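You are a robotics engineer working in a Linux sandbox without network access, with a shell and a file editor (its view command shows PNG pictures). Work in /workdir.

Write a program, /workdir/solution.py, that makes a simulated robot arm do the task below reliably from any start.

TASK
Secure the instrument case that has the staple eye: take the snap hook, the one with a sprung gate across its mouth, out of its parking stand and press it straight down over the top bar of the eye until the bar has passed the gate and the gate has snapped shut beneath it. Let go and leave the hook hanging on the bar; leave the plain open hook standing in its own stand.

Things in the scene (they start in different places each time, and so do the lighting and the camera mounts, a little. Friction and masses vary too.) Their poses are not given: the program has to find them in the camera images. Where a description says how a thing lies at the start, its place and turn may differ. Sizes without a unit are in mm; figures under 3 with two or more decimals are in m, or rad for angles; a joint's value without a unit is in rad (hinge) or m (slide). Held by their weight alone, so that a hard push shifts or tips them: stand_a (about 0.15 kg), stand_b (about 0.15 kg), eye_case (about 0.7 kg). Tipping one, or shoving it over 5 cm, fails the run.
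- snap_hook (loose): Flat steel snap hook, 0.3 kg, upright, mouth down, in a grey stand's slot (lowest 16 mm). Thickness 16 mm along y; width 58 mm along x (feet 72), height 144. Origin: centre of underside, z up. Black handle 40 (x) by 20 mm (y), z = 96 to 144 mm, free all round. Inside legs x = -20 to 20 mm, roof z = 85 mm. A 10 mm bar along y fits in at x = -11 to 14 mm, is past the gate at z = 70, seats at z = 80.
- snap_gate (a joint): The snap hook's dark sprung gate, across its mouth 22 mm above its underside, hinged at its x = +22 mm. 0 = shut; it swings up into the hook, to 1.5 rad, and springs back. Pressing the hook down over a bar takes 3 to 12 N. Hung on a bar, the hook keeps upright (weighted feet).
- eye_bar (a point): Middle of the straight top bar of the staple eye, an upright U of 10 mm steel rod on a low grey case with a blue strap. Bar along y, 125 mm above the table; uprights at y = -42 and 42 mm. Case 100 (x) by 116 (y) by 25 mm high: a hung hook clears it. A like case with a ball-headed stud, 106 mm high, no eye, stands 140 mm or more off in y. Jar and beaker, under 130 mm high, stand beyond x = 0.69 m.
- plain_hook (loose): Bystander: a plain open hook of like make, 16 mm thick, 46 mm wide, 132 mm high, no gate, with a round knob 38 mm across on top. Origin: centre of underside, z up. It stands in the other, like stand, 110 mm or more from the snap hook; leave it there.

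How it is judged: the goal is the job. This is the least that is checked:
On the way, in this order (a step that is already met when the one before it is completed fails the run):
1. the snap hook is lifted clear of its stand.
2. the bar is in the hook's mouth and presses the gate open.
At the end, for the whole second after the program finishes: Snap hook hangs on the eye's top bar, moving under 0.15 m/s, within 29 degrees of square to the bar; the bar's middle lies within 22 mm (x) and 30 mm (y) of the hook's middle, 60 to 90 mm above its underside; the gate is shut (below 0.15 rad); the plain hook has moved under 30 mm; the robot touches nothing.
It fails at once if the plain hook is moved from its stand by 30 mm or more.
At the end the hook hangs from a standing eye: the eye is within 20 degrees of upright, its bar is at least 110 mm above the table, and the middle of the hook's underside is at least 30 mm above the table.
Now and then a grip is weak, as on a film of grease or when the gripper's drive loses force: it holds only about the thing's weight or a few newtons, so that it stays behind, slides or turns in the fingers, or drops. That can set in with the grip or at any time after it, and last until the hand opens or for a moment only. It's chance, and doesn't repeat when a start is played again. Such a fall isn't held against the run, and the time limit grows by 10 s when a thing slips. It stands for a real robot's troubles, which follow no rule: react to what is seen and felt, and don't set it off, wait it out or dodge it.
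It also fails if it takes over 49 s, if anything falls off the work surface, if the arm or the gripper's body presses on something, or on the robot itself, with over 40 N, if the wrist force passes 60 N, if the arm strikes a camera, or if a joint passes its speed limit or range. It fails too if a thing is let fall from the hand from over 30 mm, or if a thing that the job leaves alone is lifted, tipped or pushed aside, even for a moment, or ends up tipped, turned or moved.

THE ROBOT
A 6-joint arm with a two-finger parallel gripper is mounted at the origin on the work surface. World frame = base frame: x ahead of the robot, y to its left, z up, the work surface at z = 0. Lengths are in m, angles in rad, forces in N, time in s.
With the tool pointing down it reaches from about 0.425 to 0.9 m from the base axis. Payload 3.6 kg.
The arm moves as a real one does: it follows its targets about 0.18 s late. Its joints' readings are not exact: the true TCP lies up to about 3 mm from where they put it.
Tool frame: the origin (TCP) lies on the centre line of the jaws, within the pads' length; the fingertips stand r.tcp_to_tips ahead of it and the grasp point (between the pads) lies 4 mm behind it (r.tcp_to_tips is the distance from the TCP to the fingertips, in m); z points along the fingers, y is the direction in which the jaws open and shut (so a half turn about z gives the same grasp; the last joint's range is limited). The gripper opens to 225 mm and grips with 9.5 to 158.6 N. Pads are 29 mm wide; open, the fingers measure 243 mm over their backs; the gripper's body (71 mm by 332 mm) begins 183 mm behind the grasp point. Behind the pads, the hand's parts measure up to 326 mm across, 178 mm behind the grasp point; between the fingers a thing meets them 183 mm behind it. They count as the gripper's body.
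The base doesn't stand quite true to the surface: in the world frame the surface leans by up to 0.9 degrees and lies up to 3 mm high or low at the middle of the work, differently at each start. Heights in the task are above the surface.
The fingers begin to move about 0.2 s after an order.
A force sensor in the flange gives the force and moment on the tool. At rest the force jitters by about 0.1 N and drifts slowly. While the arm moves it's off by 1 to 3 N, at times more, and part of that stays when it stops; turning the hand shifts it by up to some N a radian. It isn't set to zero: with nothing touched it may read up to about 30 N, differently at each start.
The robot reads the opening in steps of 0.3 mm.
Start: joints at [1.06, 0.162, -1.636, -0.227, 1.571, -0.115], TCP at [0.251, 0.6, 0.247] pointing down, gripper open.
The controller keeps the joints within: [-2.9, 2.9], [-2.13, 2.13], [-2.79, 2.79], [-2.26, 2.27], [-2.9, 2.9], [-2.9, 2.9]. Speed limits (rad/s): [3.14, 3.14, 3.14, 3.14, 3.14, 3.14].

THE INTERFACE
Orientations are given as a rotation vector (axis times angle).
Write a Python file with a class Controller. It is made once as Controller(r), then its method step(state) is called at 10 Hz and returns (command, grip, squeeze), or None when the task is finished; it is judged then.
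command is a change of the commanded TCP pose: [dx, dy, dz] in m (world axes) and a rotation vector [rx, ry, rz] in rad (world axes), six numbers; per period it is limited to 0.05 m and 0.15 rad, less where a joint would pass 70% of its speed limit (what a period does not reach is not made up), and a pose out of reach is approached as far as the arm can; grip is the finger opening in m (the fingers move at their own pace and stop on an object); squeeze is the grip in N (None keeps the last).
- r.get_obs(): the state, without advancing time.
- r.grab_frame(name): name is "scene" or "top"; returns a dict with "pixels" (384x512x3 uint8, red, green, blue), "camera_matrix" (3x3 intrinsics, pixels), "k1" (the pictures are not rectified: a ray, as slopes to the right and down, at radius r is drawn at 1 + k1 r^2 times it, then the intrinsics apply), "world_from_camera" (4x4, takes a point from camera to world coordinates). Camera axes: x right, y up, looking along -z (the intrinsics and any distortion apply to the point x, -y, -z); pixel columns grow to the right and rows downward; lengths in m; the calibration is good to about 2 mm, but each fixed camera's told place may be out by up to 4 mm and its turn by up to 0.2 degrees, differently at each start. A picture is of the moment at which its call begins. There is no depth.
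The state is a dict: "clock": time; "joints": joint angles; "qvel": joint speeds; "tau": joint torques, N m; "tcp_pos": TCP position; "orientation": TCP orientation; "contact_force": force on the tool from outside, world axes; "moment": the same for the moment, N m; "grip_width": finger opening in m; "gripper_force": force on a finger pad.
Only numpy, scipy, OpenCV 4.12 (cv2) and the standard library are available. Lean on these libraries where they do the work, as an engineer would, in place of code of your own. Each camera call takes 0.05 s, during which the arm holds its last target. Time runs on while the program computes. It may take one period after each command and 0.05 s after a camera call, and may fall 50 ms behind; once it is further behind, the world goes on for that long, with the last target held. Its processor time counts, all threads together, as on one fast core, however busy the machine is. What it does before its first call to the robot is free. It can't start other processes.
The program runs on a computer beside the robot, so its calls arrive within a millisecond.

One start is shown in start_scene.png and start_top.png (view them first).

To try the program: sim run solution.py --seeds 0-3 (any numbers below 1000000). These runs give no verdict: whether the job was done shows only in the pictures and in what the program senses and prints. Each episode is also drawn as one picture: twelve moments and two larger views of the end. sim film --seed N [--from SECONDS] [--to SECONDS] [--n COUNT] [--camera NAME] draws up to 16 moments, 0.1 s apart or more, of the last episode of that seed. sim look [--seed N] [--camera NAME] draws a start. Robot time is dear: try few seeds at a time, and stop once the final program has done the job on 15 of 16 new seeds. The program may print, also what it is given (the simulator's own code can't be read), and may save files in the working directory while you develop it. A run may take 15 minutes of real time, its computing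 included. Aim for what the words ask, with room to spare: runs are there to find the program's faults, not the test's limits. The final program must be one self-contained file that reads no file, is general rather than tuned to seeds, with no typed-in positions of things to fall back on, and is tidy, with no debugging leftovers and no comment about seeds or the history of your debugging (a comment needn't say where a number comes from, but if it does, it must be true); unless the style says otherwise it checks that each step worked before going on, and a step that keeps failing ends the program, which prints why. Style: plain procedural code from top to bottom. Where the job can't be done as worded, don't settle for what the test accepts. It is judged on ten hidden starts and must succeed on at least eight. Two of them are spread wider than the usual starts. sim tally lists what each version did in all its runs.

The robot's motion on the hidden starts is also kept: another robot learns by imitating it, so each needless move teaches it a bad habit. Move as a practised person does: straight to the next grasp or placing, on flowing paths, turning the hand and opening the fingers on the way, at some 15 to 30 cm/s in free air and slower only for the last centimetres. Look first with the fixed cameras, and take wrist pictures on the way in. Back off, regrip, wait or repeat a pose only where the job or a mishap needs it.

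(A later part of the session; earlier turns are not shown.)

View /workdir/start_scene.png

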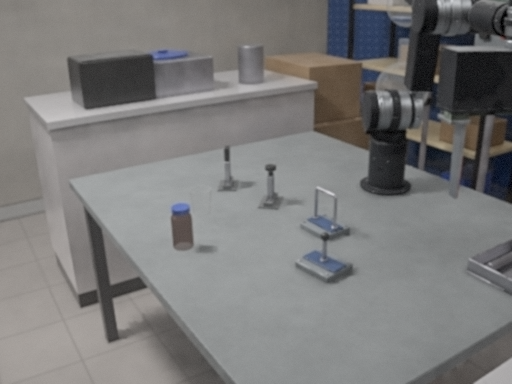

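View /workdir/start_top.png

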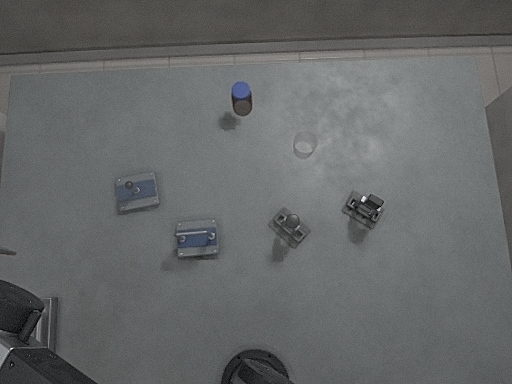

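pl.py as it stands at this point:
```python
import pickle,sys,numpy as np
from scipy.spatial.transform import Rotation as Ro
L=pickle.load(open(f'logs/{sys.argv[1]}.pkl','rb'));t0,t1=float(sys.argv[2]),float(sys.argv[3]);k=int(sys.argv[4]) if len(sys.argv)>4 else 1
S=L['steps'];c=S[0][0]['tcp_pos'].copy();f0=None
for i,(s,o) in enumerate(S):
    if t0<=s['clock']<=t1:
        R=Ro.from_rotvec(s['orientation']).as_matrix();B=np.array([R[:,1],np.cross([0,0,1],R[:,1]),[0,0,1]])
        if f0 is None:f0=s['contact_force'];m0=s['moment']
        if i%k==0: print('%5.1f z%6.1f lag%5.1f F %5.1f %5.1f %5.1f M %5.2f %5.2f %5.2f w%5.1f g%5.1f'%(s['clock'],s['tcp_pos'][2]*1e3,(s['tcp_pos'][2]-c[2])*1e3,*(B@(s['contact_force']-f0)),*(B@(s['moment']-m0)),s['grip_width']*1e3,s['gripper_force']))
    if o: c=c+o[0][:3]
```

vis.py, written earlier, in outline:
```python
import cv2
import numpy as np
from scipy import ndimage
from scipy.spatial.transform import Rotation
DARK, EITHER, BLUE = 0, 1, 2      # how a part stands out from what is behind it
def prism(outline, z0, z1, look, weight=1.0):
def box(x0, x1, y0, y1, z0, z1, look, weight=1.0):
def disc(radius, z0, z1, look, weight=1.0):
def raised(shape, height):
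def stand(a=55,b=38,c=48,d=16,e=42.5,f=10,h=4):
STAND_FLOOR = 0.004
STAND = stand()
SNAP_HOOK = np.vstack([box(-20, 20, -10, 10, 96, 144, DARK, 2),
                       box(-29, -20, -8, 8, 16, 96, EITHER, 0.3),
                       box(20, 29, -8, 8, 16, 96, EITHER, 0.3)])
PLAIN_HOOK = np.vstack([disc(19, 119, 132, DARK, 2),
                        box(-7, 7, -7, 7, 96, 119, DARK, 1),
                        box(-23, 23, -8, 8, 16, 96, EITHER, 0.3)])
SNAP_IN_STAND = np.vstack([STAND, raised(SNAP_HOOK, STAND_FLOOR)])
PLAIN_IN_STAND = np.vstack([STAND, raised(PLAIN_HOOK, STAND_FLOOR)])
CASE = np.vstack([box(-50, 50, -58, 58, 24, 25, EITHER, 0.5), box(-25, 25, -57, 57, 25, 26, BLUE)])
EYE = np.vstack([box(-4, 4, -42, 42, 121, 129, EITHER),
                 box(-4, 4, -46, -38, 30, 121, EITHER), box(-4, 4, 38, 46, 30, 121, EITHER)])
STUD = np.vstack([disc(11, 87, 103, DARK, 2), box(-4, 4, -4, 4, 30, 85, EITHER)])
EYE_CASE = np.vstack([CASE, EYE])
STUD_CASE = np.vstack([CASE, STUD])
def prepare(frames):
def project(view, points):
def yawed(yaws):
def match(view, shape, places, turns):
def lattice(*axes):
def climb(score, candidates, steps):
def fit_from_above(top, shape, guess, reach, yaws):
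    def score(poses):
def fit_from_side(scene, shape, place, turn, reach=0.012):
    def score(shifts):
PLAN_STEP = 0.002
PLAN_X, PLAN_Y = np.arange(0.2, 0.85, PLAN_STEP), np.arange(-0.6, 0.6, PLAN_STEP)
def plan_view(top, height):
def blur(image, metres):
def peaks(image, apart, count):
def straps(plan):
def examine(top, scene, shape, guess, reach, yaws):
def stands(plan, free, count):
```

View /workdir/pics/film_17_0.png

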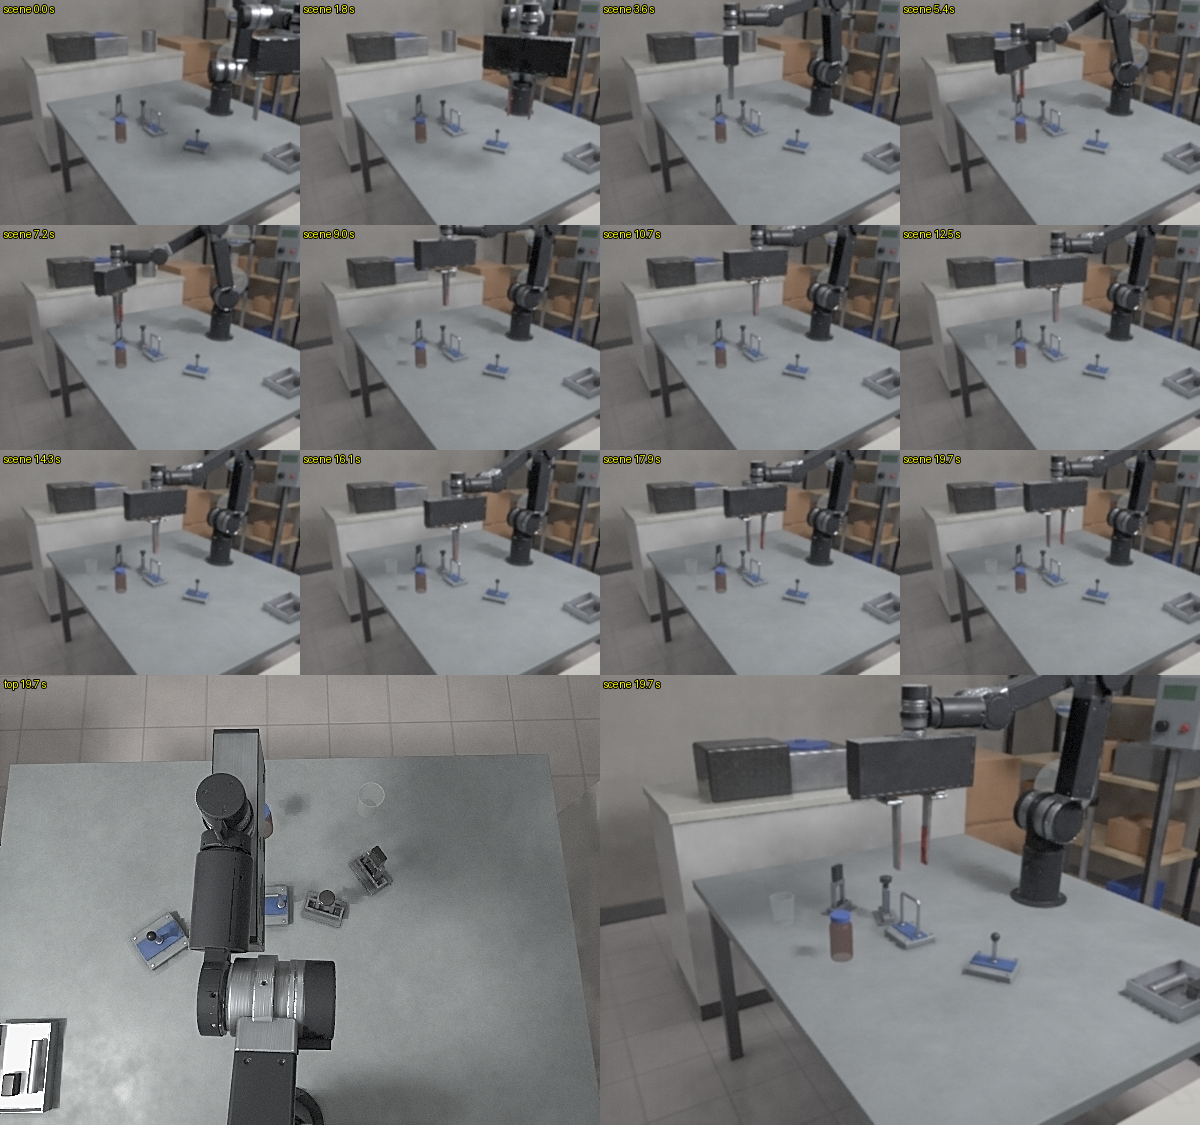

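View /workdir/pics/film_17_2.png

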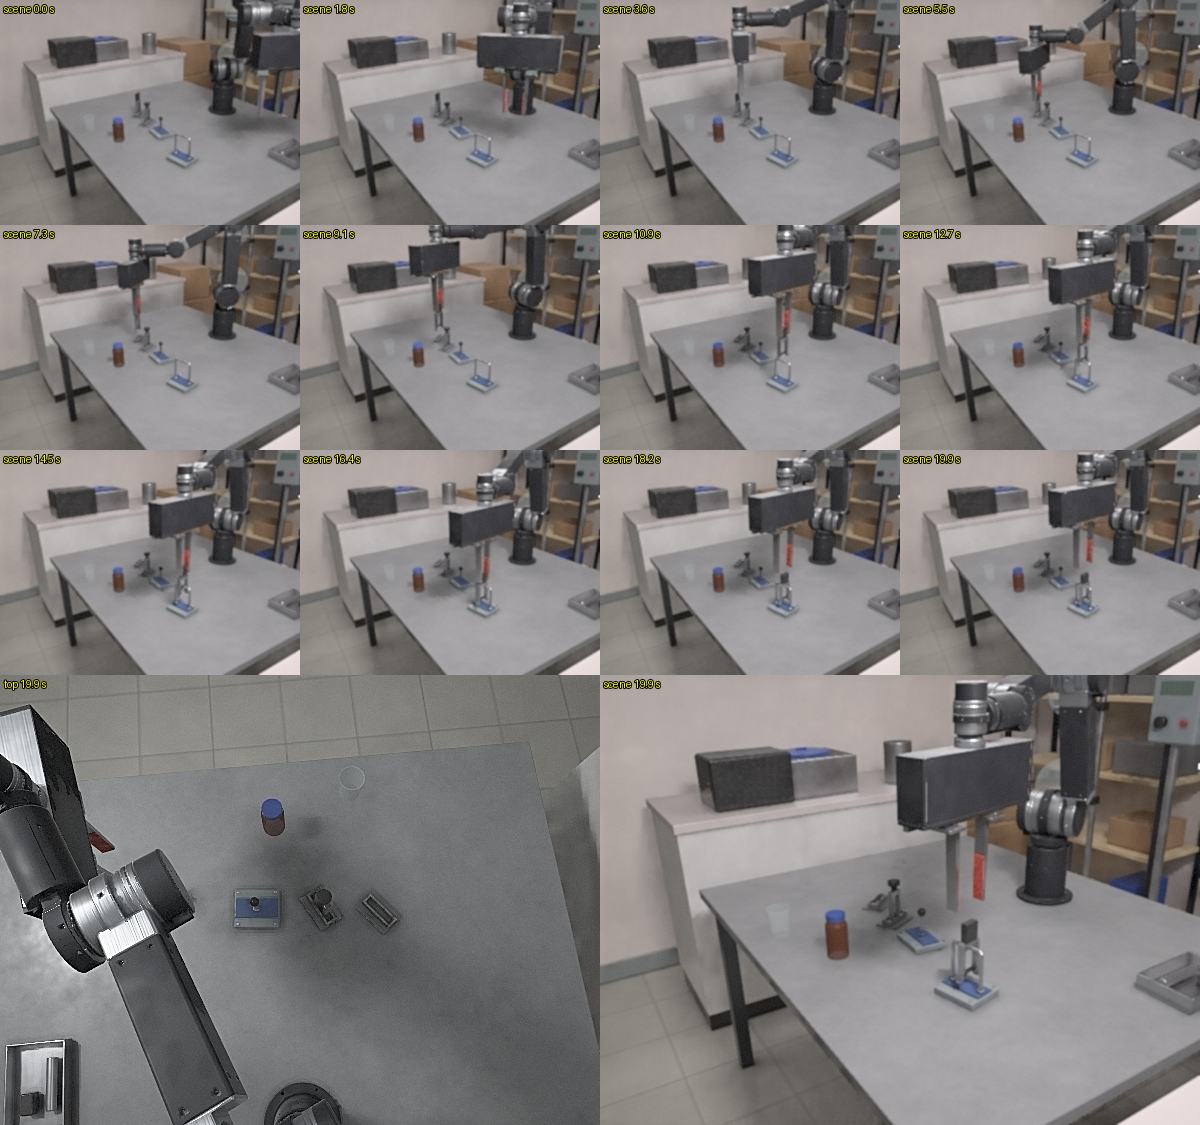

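```bash
cd /workdir; python3 pl.py 991538 5.4 9; echo;python3 pl.py 511145 5.4 11.2; sim tally; sim film --seed 1 --from 6 --to 9 --n 12
```

View /workdir/pics/film_17_1.png

```text
  5.5 z 117.7 lag  1.0 F   0.0   0.0   0.0 M  0.00  0.00  0.00 w 75.1 g  0.0
  5.6 z 117.5 lag  0.8 F  -0.0   0.2   0.1 M -0.02  0.02  0.01 w 75.1 g  0.0
  5.7 z 117.4 lag  0.6 F  -0.5   0.2   0.2 M -0.00  0.02 -0.01 w 66.8 g  0.0
  5.8 z 117.3 lag  0.6 F  -0.4  -0.1   0.3 M -0.01  0.03  0.01 w 53.7 g  0.0
  5.9 z 117.3 lag  0.6 F   1.6   0.6   0.5 M  0.14 -0.32  0.00 w 40.4 g  0.3
  6.0 z 117.4 lag  0.6 F   0.4   0.0   0.1 M  0.08 -0.15  0.02 w 39.9 g 25.0
  6.1 z 117.3 lag  0.6 F   0.2   0.1   0.1 M  0.09 -0.18  0.01 w 39.9 g 25.0
  6.2 z 117.3 lag  0.6 F   0.5  -0.2   0.2 M  0.04 -0.36  0.01 w 39.9 g 25.0
  6.3 z 117.3 lag  0.6 F   0.5  -0.0   0.5 M  0.04 -0.39  0.02 w 39.9 g 25.0
  6.4 z 117.3 lag  0.6 F   0.4  -0.2   0.3 M  0.05 -0.37  0.02 w 39.9 g 25.0
  6.5 z 117.3 lag -0.7 F   0.3   0.1   0.4 M  0.04 -0.38  0.01 w 39.9 g 25.0
  6.6 z 117.3 lag -3.4 F   0.5  -0.2   0.4 M  0.03 -0.38  0.01 w 39.9 g 25.0
  6.7 z 116.5 lag -8.2 F   1.6   1.9   2.0 M  0.35 -0.63  0.02 w 39.9 g 25.0
  6.8 z 117.2 lag-15.3 F   0.1  -0.8  -5.4 M -0.07 -0.21  0.02 w 39.9 g 25.0
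  6.9 z 124.6 lag-19.7 F  -0.6   0.9  -4.0 M  0.02  0.05  0.02 w 39.9 g 25.0
  7.0 z 135.5 lag-23.1 F  -0.6  -0.8  -3.1 M  0.01  0.09  0.01 w 39.9 g 25.0
  7.1 z 148.0 lag-27.5 F  -0.7  -0.1  -2.6 M -0.02  0.10  0.01 w 39.9 g 25.0
  7.2 z 163.1 lag-31.7 F  -0.6  -1.1  -1.9 M  0.01  0.04  0.00 w 25.5 g  0.0
  7.3 z 180.8 lag-33.4 F   1.0   1.1  -1.8 M  0.01 -0.00  0.02 w  4.2 g  0.0
  7.4 z 199.5 lag-34.1 F   0.7  -0.7  -0.6 M -0.01  0.01  0.01 w  0.6 g  0.0
  7.5 z 218.6 lag-34.3 F  -0.1   0.5   1.1 M -0.02  0.01  0.01 w  0.6 g  0.0
  7.6 z 237.8 lag-30.7 F   0.4  -0.5  -0.1 M -0.03  0.01 -0.00 w  0.6 g  0.0
  7.7 z 255.1 lag-25.0 F   2.8   0.9   0.3 M -0.02 -0.15  0.00 w  0.6 g  0.0
  7.8 z 269.1 lag-18.7 F   2.3   0.0   1.7 M -0.05 -0.15 -0.01 w  0.6 g  0.0
  7.9 z 280.2 lag-11.4 F   1.2   0.0  -0.5 M -0.00 -0.17  0.01 w  0.6 g  0.0
  8.0 z 289.4 lag -2.1 F   1.1   0.2   2.8 M -0.08 -0.17 -0.01 w  0.6 g  0.0
  8.1 z 293.2 lag  1.7 F   0.9  -1.2   1.1 M -0.05 -0.10  0.01 w  0.6 g  0.0
  8.2 z 294.2 lag  2.7 F   2.0   1.1   0.1 M -0.00 -0.05 -0.01 w  0.6 g  0.0
  8.3 z 294.4 lag  3.0 F   1.6   0.8   0.4 M -0.00 -0.08 -0.04 w  0.6 g  0.0
  8.4 z 294.3 lag  2.8 F   2.5   2.1   2.2 M -0.00 -0.08 -0.03 w  0.6 g  0.0
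  8.5 z 294.0 lag  2.7 F   2.5   3.1  -2.3 M -0.00 -0.08 -0.01 w  0.6 g  0.0
  8.6 z 293.8 lag  2.4 F   3.0   3.9  -1.2 M -0.03 -0.09 -0.01 w  0.6 g  0.0
  8.7 z 293.6 lag  2.3 F   3.8   1.9  -2.2 M -0.03 -0.13 -0.02 w  0.6 g  0.0
  8.8 z 293.4 lag  2.2 F   5.1   3.0  -0.5 M -0.02 -0.12 -0.00 w  0.6 g  0.0
  8.9 z 293.3 lag  2.0 F   5.5   2.0  -0.3 M -0.05 -0.12  0.00 w  0.6 g  0.0
  9.0 z 293.2 lag  2.0 F   5.8   1.1  -0.9 M -0.05 -0.13  0.01 w  0.6 g  0.0

  5.4 z 116.7 lag  1.6 F   0.0   0.0   0.0 M  0.00  0.00  0.00 w 75.1 g  0.0
  5.5 z 116.1 lag  1.0 F   0.1   0.4   0.3 M  0.00  0.00 -0.01 w 75.1 g  0.0
  5.6 z 115.9 lag  0.7 F  -0.0   0.5   0.2 M  0.01  0.02 -0.01 w 75.1 g  0.0
  5.7 z 115.8 lag  0.6 F  -0.4   0.5   0.4 M  0.00  0.02 -0.02 w 66.8 g  0.0
  5.8 z 115.7 lag  0.6 F  -0.5   0.4   0.3 M -0.01  0.03 -0.01 w 53.7 g  0.0
  5.9 z 115.7 lag  0.6 F   0.9   0.1  -0.3 M -0.07 -0.23 -0.02 w 40.4 g  0.2
  6.0 z 115.7 lag  0.6 F  -0.1   0.7  -0.5 M  0.03  0.10 -0.01 w 39.9 g 25.0
  6.1 z 115.7 lag  0.6 F  -0.1   0.4  -0.5 M -0.01  0.09  0.00 w 39.9 g 25.0
  6.2 z 115.7 lag  0.6 F  -0.1   0.7  -0.5 M -0.00  0.09 -0.01 w 39.9 g 25.0
  6.3 z 115.7 lag  0.6 F  -0.0   0.6  -0.5 M -0.00  0.09  0.00 w 39.9 g 25.0
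  6.4 z 115.7 lag  0.6 F  -0.2   0.7  -0.5 M  0.01  0.08  0.00 w 39.9 g 25.0
  6.5 z 115.7 lag -0.7 F   0.0   0.4  -0.4 M -0.00  0.08  0.00 w 39.9 g 25.0
  6.6 z 115.7 lag -3.4 F  -0.1   0.6  -0.4 M  0.01  0.08 -0.00 w 39.9 g 25.0
  6.7 z 115.6 lag -7.5 F  -1.6   3.0  12.2 M  0.85  0.64 -0.06 w 39.9 g 25.0
  6.8 z 115.9 lag-15.1 F  -1.9   2.0  -4.8 M  0.26  0.09  0.00 w 39.9 g 25.0
  6.9 z 120.8 lag-21.9 F   0.4   0.3  -5.6 M -0.10 -0.02 -0.00 w 39.9 g 25.0
  7.0 z 132.4 lag-24.6 F  -1.1   1.3  -4.5 M  0.09  0.09  0.01 w 39.9 g 25.0
  7.1 z 145.2 lag-28.7 F  -1.7   1.2  -4.7 M  0.01  0.04 -0.01 w 39.9 g 25.0
  7.2 z 160.2 lag-33.1 F  -0.7   0.6  -5.4 M  0.02  0.04  0.01 w 39.9 g 25.0
  7.3 z 177.5 lag-35.1 F   1.5   0.0  -5.1 M  0.01  0.05  0.01 w 39.9 g 25.0
  7.4 z 196.3 lag-35.7 F   0.2   1.6  -4.7 M  0.01  0.05 -0.01 w 39.9 g 25.0
  7.5 z 215.4 lag-35.9 F  -1.6   1.1  -4.8 M  0.02  0.04  0.02 w 39.9 g 25.0
  7.6 z 234.5 lag-32.4 F   0.0   1.5  -2.4 M -0.02  0.05  0.01 w 39.9 g 25.0
  7.7 z 251.8 lag-26.7 F   1.6   1.2  -4.2 M  0.06 -0.20 -0.00 w 39.9 g 25.0
  7.8 z 265.9 lag-20.5 F   2.4   0.6  -2.2 M  0.07 -0.20 -0.00 w 39.9 g 25.0
  7.9 z 277.1 lag-13.2 F   2.2   1.6  -3.7 M  0.10 -0.17 -0.01 w 39.9 g 25.0
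  8.0 z 286.6 lag -3.8 F   1.7   1.0  -0.6 M  0.09 -0.18  0.01 w 39.9 g 25.0
  8.1 z 290.6 lag  0.0 F  -0.0   1.5  -1.4 M  0.05 -0.08 -0.00 w 39.9 g 25.0
  8.2 z 291.6 lag  1.0 F   1.3   1.1  -3.9 M  0.05 -0.02  0.01 w 39.9 g 25.0
  8.3 z 292.1 lag  1.3 F  -0.1   0.6  -3.8 M  0.05  0.02  0.01 w 39.9 g 25.0
  8.4 z 292.3 lag  1.4 F  -0.2   2.3  -4.0 M  0.05  0.02  0.00 w 39.9 g 25.0
  8.5 z 292.4 lag  1.4 F   0.5   1.7  -3.5 M  0.06  0.03  0.00 w 39.9 g 25.0
  8.6 z 292.6 lag  1.5 F   0.6   1.1  -6.0 M  0.05  0.03 -0.01 w 39.9 g 25.0
  8.7 z 292.7 lag  1.5 F  -0.9   1.4  -5.6 M  0.07  0.05  0.03 w 39.9 g 25.0
  8.8 z 292.8 lag  1.6 F   0.1   1.9  -4.0 M  0.09  0.04  0.00 w 39.9 g 25.0
  8.9 z 292.9 lag  1.6 F   0.1   0.2  -4.5 M  0.09  0.04  0.02 w 39.9 g 25.0
  9.0 z 293.1 lag  1.6 F   1.1   0.2  -4.0 M  0.10  0.05  0.01 w 39.9 g 25.0
  9.1 z 293.2 lag  1.6 F  -0.3   1.5  -3.6 M  0.09  0.06  0.00 w 39.9 g 25.0
  9.2 z 293.3 lag  1.7 F  -1.5   1.1  -6.4 M  0.10  0.05  0.02 w 39.9 g 25.0
  9.3 z 293.5 lag  1.7 F  -0.2   1.2  -3.9 M  0.10  0.05  0.01 w 39.9 g 25.0
  9.4 z 293.6 lag  1.7 F  -0.2  -0.3  -3.5 M  0.12  0.06  0.02 w 39.9 g 25.0
  9.5 z 293.7 lag  1.7 F   0.6   1.7  -5.2 M  0.11  0.06  0.03 w 39.9 g 25.0
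  9.6 z 293.9 lag  1.8 F   0.3   1.2  -5.0 M  0.11  0.05  0.03 w 39.9 g 25.0
  9.7 z 294.0 lag  1.8 F  -1.7   1.9  -3.6 M  0.14  0.06  0.03 w 39.9 g 25.0
  9.8 z 294.1 lag  1.8 F   0.1   1.9  -5.9 M  0.12  0.07  0.01 w 39.9 g 25.0
  9.9 z 294.3 lag  1.9 F   0.6   1.1  -3.7 M  0.13  0.07  0.03 w 39.9 g 25.0
 10.0 z 294.4 lag  1.9 F   0.1  -1.2  -2.1 M  0.13  0.08  0.03 w 39.9 g 25.0
 10.1 z 294.5 lag  1.9 F  -0.4   1.4  -4.9 M  0.14  0.07  0.04 w 39.9 g 25.0
 10.2 z 294.6 lag  3.6 F  -0.5  -0.1  -3.3 M -0.03  0.08  0.04 w 39.9 g 25.0
 10.3 z 293.7 lag  6.2 F  -1.2  -0.8  -4.2 M -0.14  0.13  0.03 w 39.9 g 25.0
 10.4 z 290.5 lag  8.2 F   0.1  -1.7  -2.3 M -0.17  0.14  0.01 w 39.9 g 25.0
 10.5 z 286.2 lag 10.9 F   0.1  -1.9  -5.7 M -0.08 -0.18  0.01 w 39.9 g 25.0
 10.6 z 284.7 lag 16.4 F  -1.7  -2.3  -1.4 M -0.20  0.22  0.03 w 39.9 g 25.0
 10.7 z 277.5 lag 14.4 F  -1.1  -2.2  -3.5 M -0.02  0.03  0.04 w 39.9 g 25.0
 10.8 z 269.6 lag 10.0 F  -0.2   0.0  -4.2 M  0.11  0.03  0.03 w 39.9 g 25.0
 10.9 z 264.0 lag  6.2 F  -0.3  -0.3  -3.7 M  0.12  0.04  0.04 w 39.9 g 25.0
 11.0 z 260.7 lag  2.9 F  -0.2  -0.3  -4.2 M  0.12  0.04  0.03 w 39.9 g 25.0
 11.1 z 259.2 lag  1.4 F  -0.1  -0.6  -3.8 M  0.13  0.03  0.01 w 39.9 g 25.0
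version 1, probe.py: 2 runs, on seeds 0-1; peak wrist force 0 N, highest fall 0 mm, largest shift of a thing to be left alone 0 mm
version 2, probe.py: 12 runs, on seeds 2-13; peak wrist force 0 N, highest fall 0 mm, largest shift of a thing to be left alone 0 mm
version 3, dev.py: 3 runs, on seeds 0-2; peak wrist force 22 N, highest fall 0 mm, largest shift of a thing to be left alone 5 mm
The program as it stands hasn't run.
picture: /workdir/pics/part_0_1.png
```

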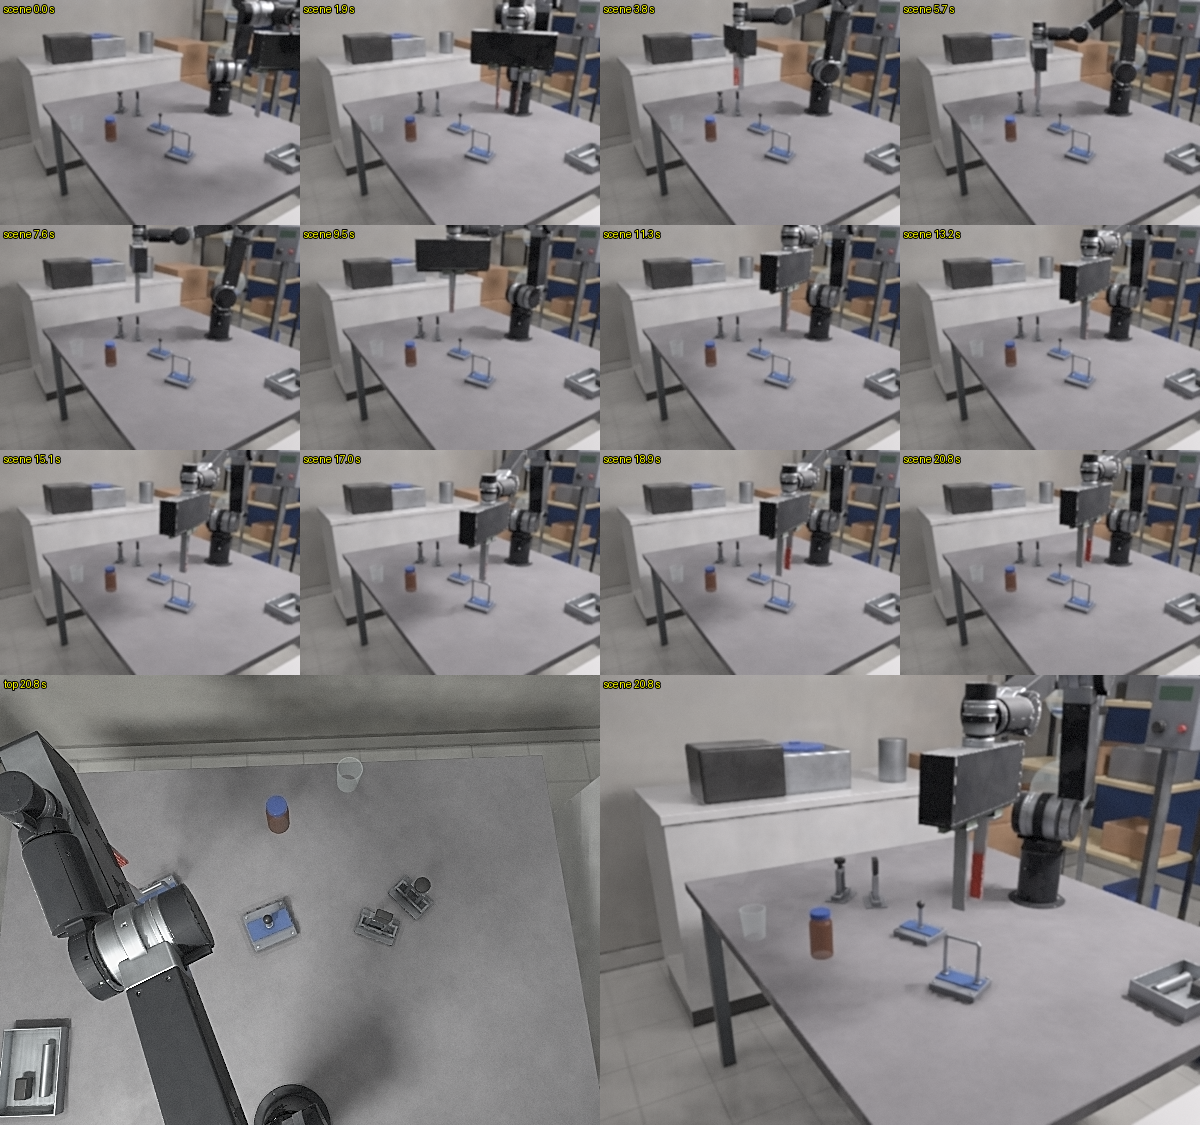

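```bash
cd /workdir; cat > kin.py <<'E'
import pickle,glob,numpy as np,itertools
from scipy.spatial.transform import Rotation as Ro
S=[s for f in glob.glob('logs/*.pkl') for s,o in pickle.load(open(f,'rb'))['steps']]
q=np.array([s['joints'] for s in S]);P=np.array([s['tcp_pos'] for s in S]);R=Ro.from_rotvec([s['orientation'] for s in S])
print(q.min(0),q.max(0))
rot=lambda ax,a:Ro.from_euler(ax,a)
best=[]
for s2,s3,s4,s5,s6 in itertools.product((1,-1),repeat=5):
  for o in range(4):
    A=rot('z',q[:,0]);B=A*rot('y',s2*q[:,1]);C=B*rot('y',s3*q[:,2]);D=C*rot('y',s4*q[:,3]+o*np.pi/2)
    E=D*rot('x',s5*(q[:,4]-np.pi/2));F=E*rot('z',s6*q[:,5])
    d=F.inv()*R;m=d.mean();best.append(((d*m.inv()).magnitude().std(),s2,s3,s4,s5,s6,o,m.as_matrix().round(3),(A,B,C,D,E,F)))
best.sort(key=lambda b:b[0])
for b in best[:3]:
    print(b[:8]);A,B,C,D,E,F=b[8];z=np.array([0,0,1.])
    cols=[np.tile(z,(len(q),1)),A.apply([0,1,0]),A.apply([1,0,0]),B.apply(z),B.apply([1,0,0]),C.apply(z),C.apply([1,0,0]),D.apply([1,0,0]),R.apply(z)]
    M=np.stack([c.ravel() for c in cols],1);x=np.linalg.lstsq(M,P.ravel(),rcond=None)[0];print(x.round(4),(M@x-P.ravel()).std())
E
python3 kin.py
cat > fr.py <<'E'
import pickle,sys,numpy as np,cv2
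from vis import *
o=[]
for nm in sys.argv[1:]:
  L=pickle.load(open(f'logs/{nm}.pkl','rb'))
  for n,st,f in L['frames'][4:]:
    if n=='scene':
        u=project(f,st['tcp_pos']-[0,0,.08]); o.append(cv2.resize(cv2.getRectSubPix(f['pixels'],(80,130),(float(u[0]),float(u[1]))),None,fx=5,fy=5,interpolation=cv2.INTER_CUBIC))
cv2.imwrite('pics/a.png',np.hstack(o)[:,:,::-1])
E
python3 fr.py 511145
python3 - <<'E'
import pickle,numpy as np
from vis import *
np.set_printoptions(precision=1,suppress=True)
L=pickle.load(open('logs/511145.pkl','rb'))
for s,o in L['steps']:
    if 12.8<s['clock']<17.3 and round(s['clock']*10)%2: print(round(s['clock'],1),(s['tcp_pos']-[.60513,.355,0])@yawed(.218)*1e3,(Rotation.from_rotvec(s['orientation']).as_matrix()[:,2]@yawed(.218))*1e3)
for i in (2,-2):
    v=prepare([L['frames'][i][2]]); print(fit_from_side(v,EYE_CASE,np.array([.60638,.35248,0]),yawed(.218),.02)[0]*1e3)
print(fit_from_side(v,SNAP_HOOK,np.array([.60638,.35248,.045]),yawed(.218),.02)[0]*1e3)
E
```

View /workdir/pics/a.png

```text
[-0.60306774 -0.12952958 -2.21068301 -0.6638151   1.57008418 -1.61287404] [ 1.05974192  0.34037057 -1.39811448 -0.07412352  1.57098059  1.77658084]
(np.float64(2.270120318742881e-16), 1, -1, 1, -1, 1, 1, array([[-1., -0., -0.],
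       [ 0., -1., -0.],
       [-0., -0.,  1.]]))
[ 0.2799  0.0748  0.      0.4294 -0.      0.3445 -0.     -0.2409  0.3798] 2.2044952274125464e-16
(np.float64(2.426191057090892e-16), 1, -1, 1, 1, -1, 3, array([[ 1.,  0., -0.],
       [ 0., -1., -0.],
       [-0.,  0., -1.]]))
[ 0.2799  0.0748  0.      0.4294 -0.      0.3445 -0.      0.2409  0.3798] 2.1199440149087492e-16
(np.float64(0.00021776180397437502), 1, -1, 1, 1, 1, 1, array([[-1., -0., -0.],
       [-0., -1.,  0.],
       [-0.,  0.,  1.]]))
[ 0.2799  0.0748  0.      0.4294 -0.      0.3445 -0.     -0.2409  0.3798] 2.2044952274125464e-16
12.9 [  0.2   0.3 231.6] [   -0.1     0.  -1000. ]
13.1 [  0.2   0.3 227.6] [   -0.     0. -1000.]
13.3 [  0.4   0.3 223.9] [    0.6     0.1 -1000. ]
13.5 [  0.4   0.3 219.9] [    0.5     0.1 -1000. ]
13.7 [  0.4   0.3 215.8] [    0.4     0.1 -1000. ]
13.9 [  0.4   0.3 211.8] [    0.4     0.1 -1000. ]
14.1 [  0.3   0.3 207.8] [    0.4     0.1 -1000. ]
14.3 [  0.3   0.3 203.7] [    0.3     0.1 -1000. ]
14.5 [  0.3   0.2 199.7] [    0.1     0.  -1000. ]
14.7 [  0.3   0.2 195.7] [    0.1     0.  -1000. ]
14.9 [  0.2   0.2 191.6] [   -0.    -0. -1000.]
15.1 [ -0.7   0.1 186.7] [   -2.2    -0.5 -1000. ]
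15.3 [ -0.3   0.2 183.1] [   -1.3    -0.2 -1000. ]
15.5 [  0.    0.2 179.4] [   -0.5    -0.1 -1000. ]
15.7 [  0.1   0.3 175.6] [   -0.2     0.  -1000. ]
15.9 [  0.2   0.3 171.6] [   -0.1     0.  -1000. ]
16.1 [  0.2   0.3 167.6] [   -0.     0. -1000.]
16.3 [  1.8   0.6 166. ] [    4.5     1.  -1000. ]
16.5 [  2.6   0.8 166. ] [    6.9     1.5 -1000. ]
16.7 [  2.7   0.8 166. ] [    7.2     1.5 -1000. ]
16.9 [  2.7   0.8 166. ] [    7.2     1.5 -1000. ]
17.1 [  1.2   0.5 163.1] [    2.6     0.5 -1000. ]
[-4.5  3.5 -3.9]
[-8.2  6.4  0.1]
[-11.5   8.9  -0.8]
```

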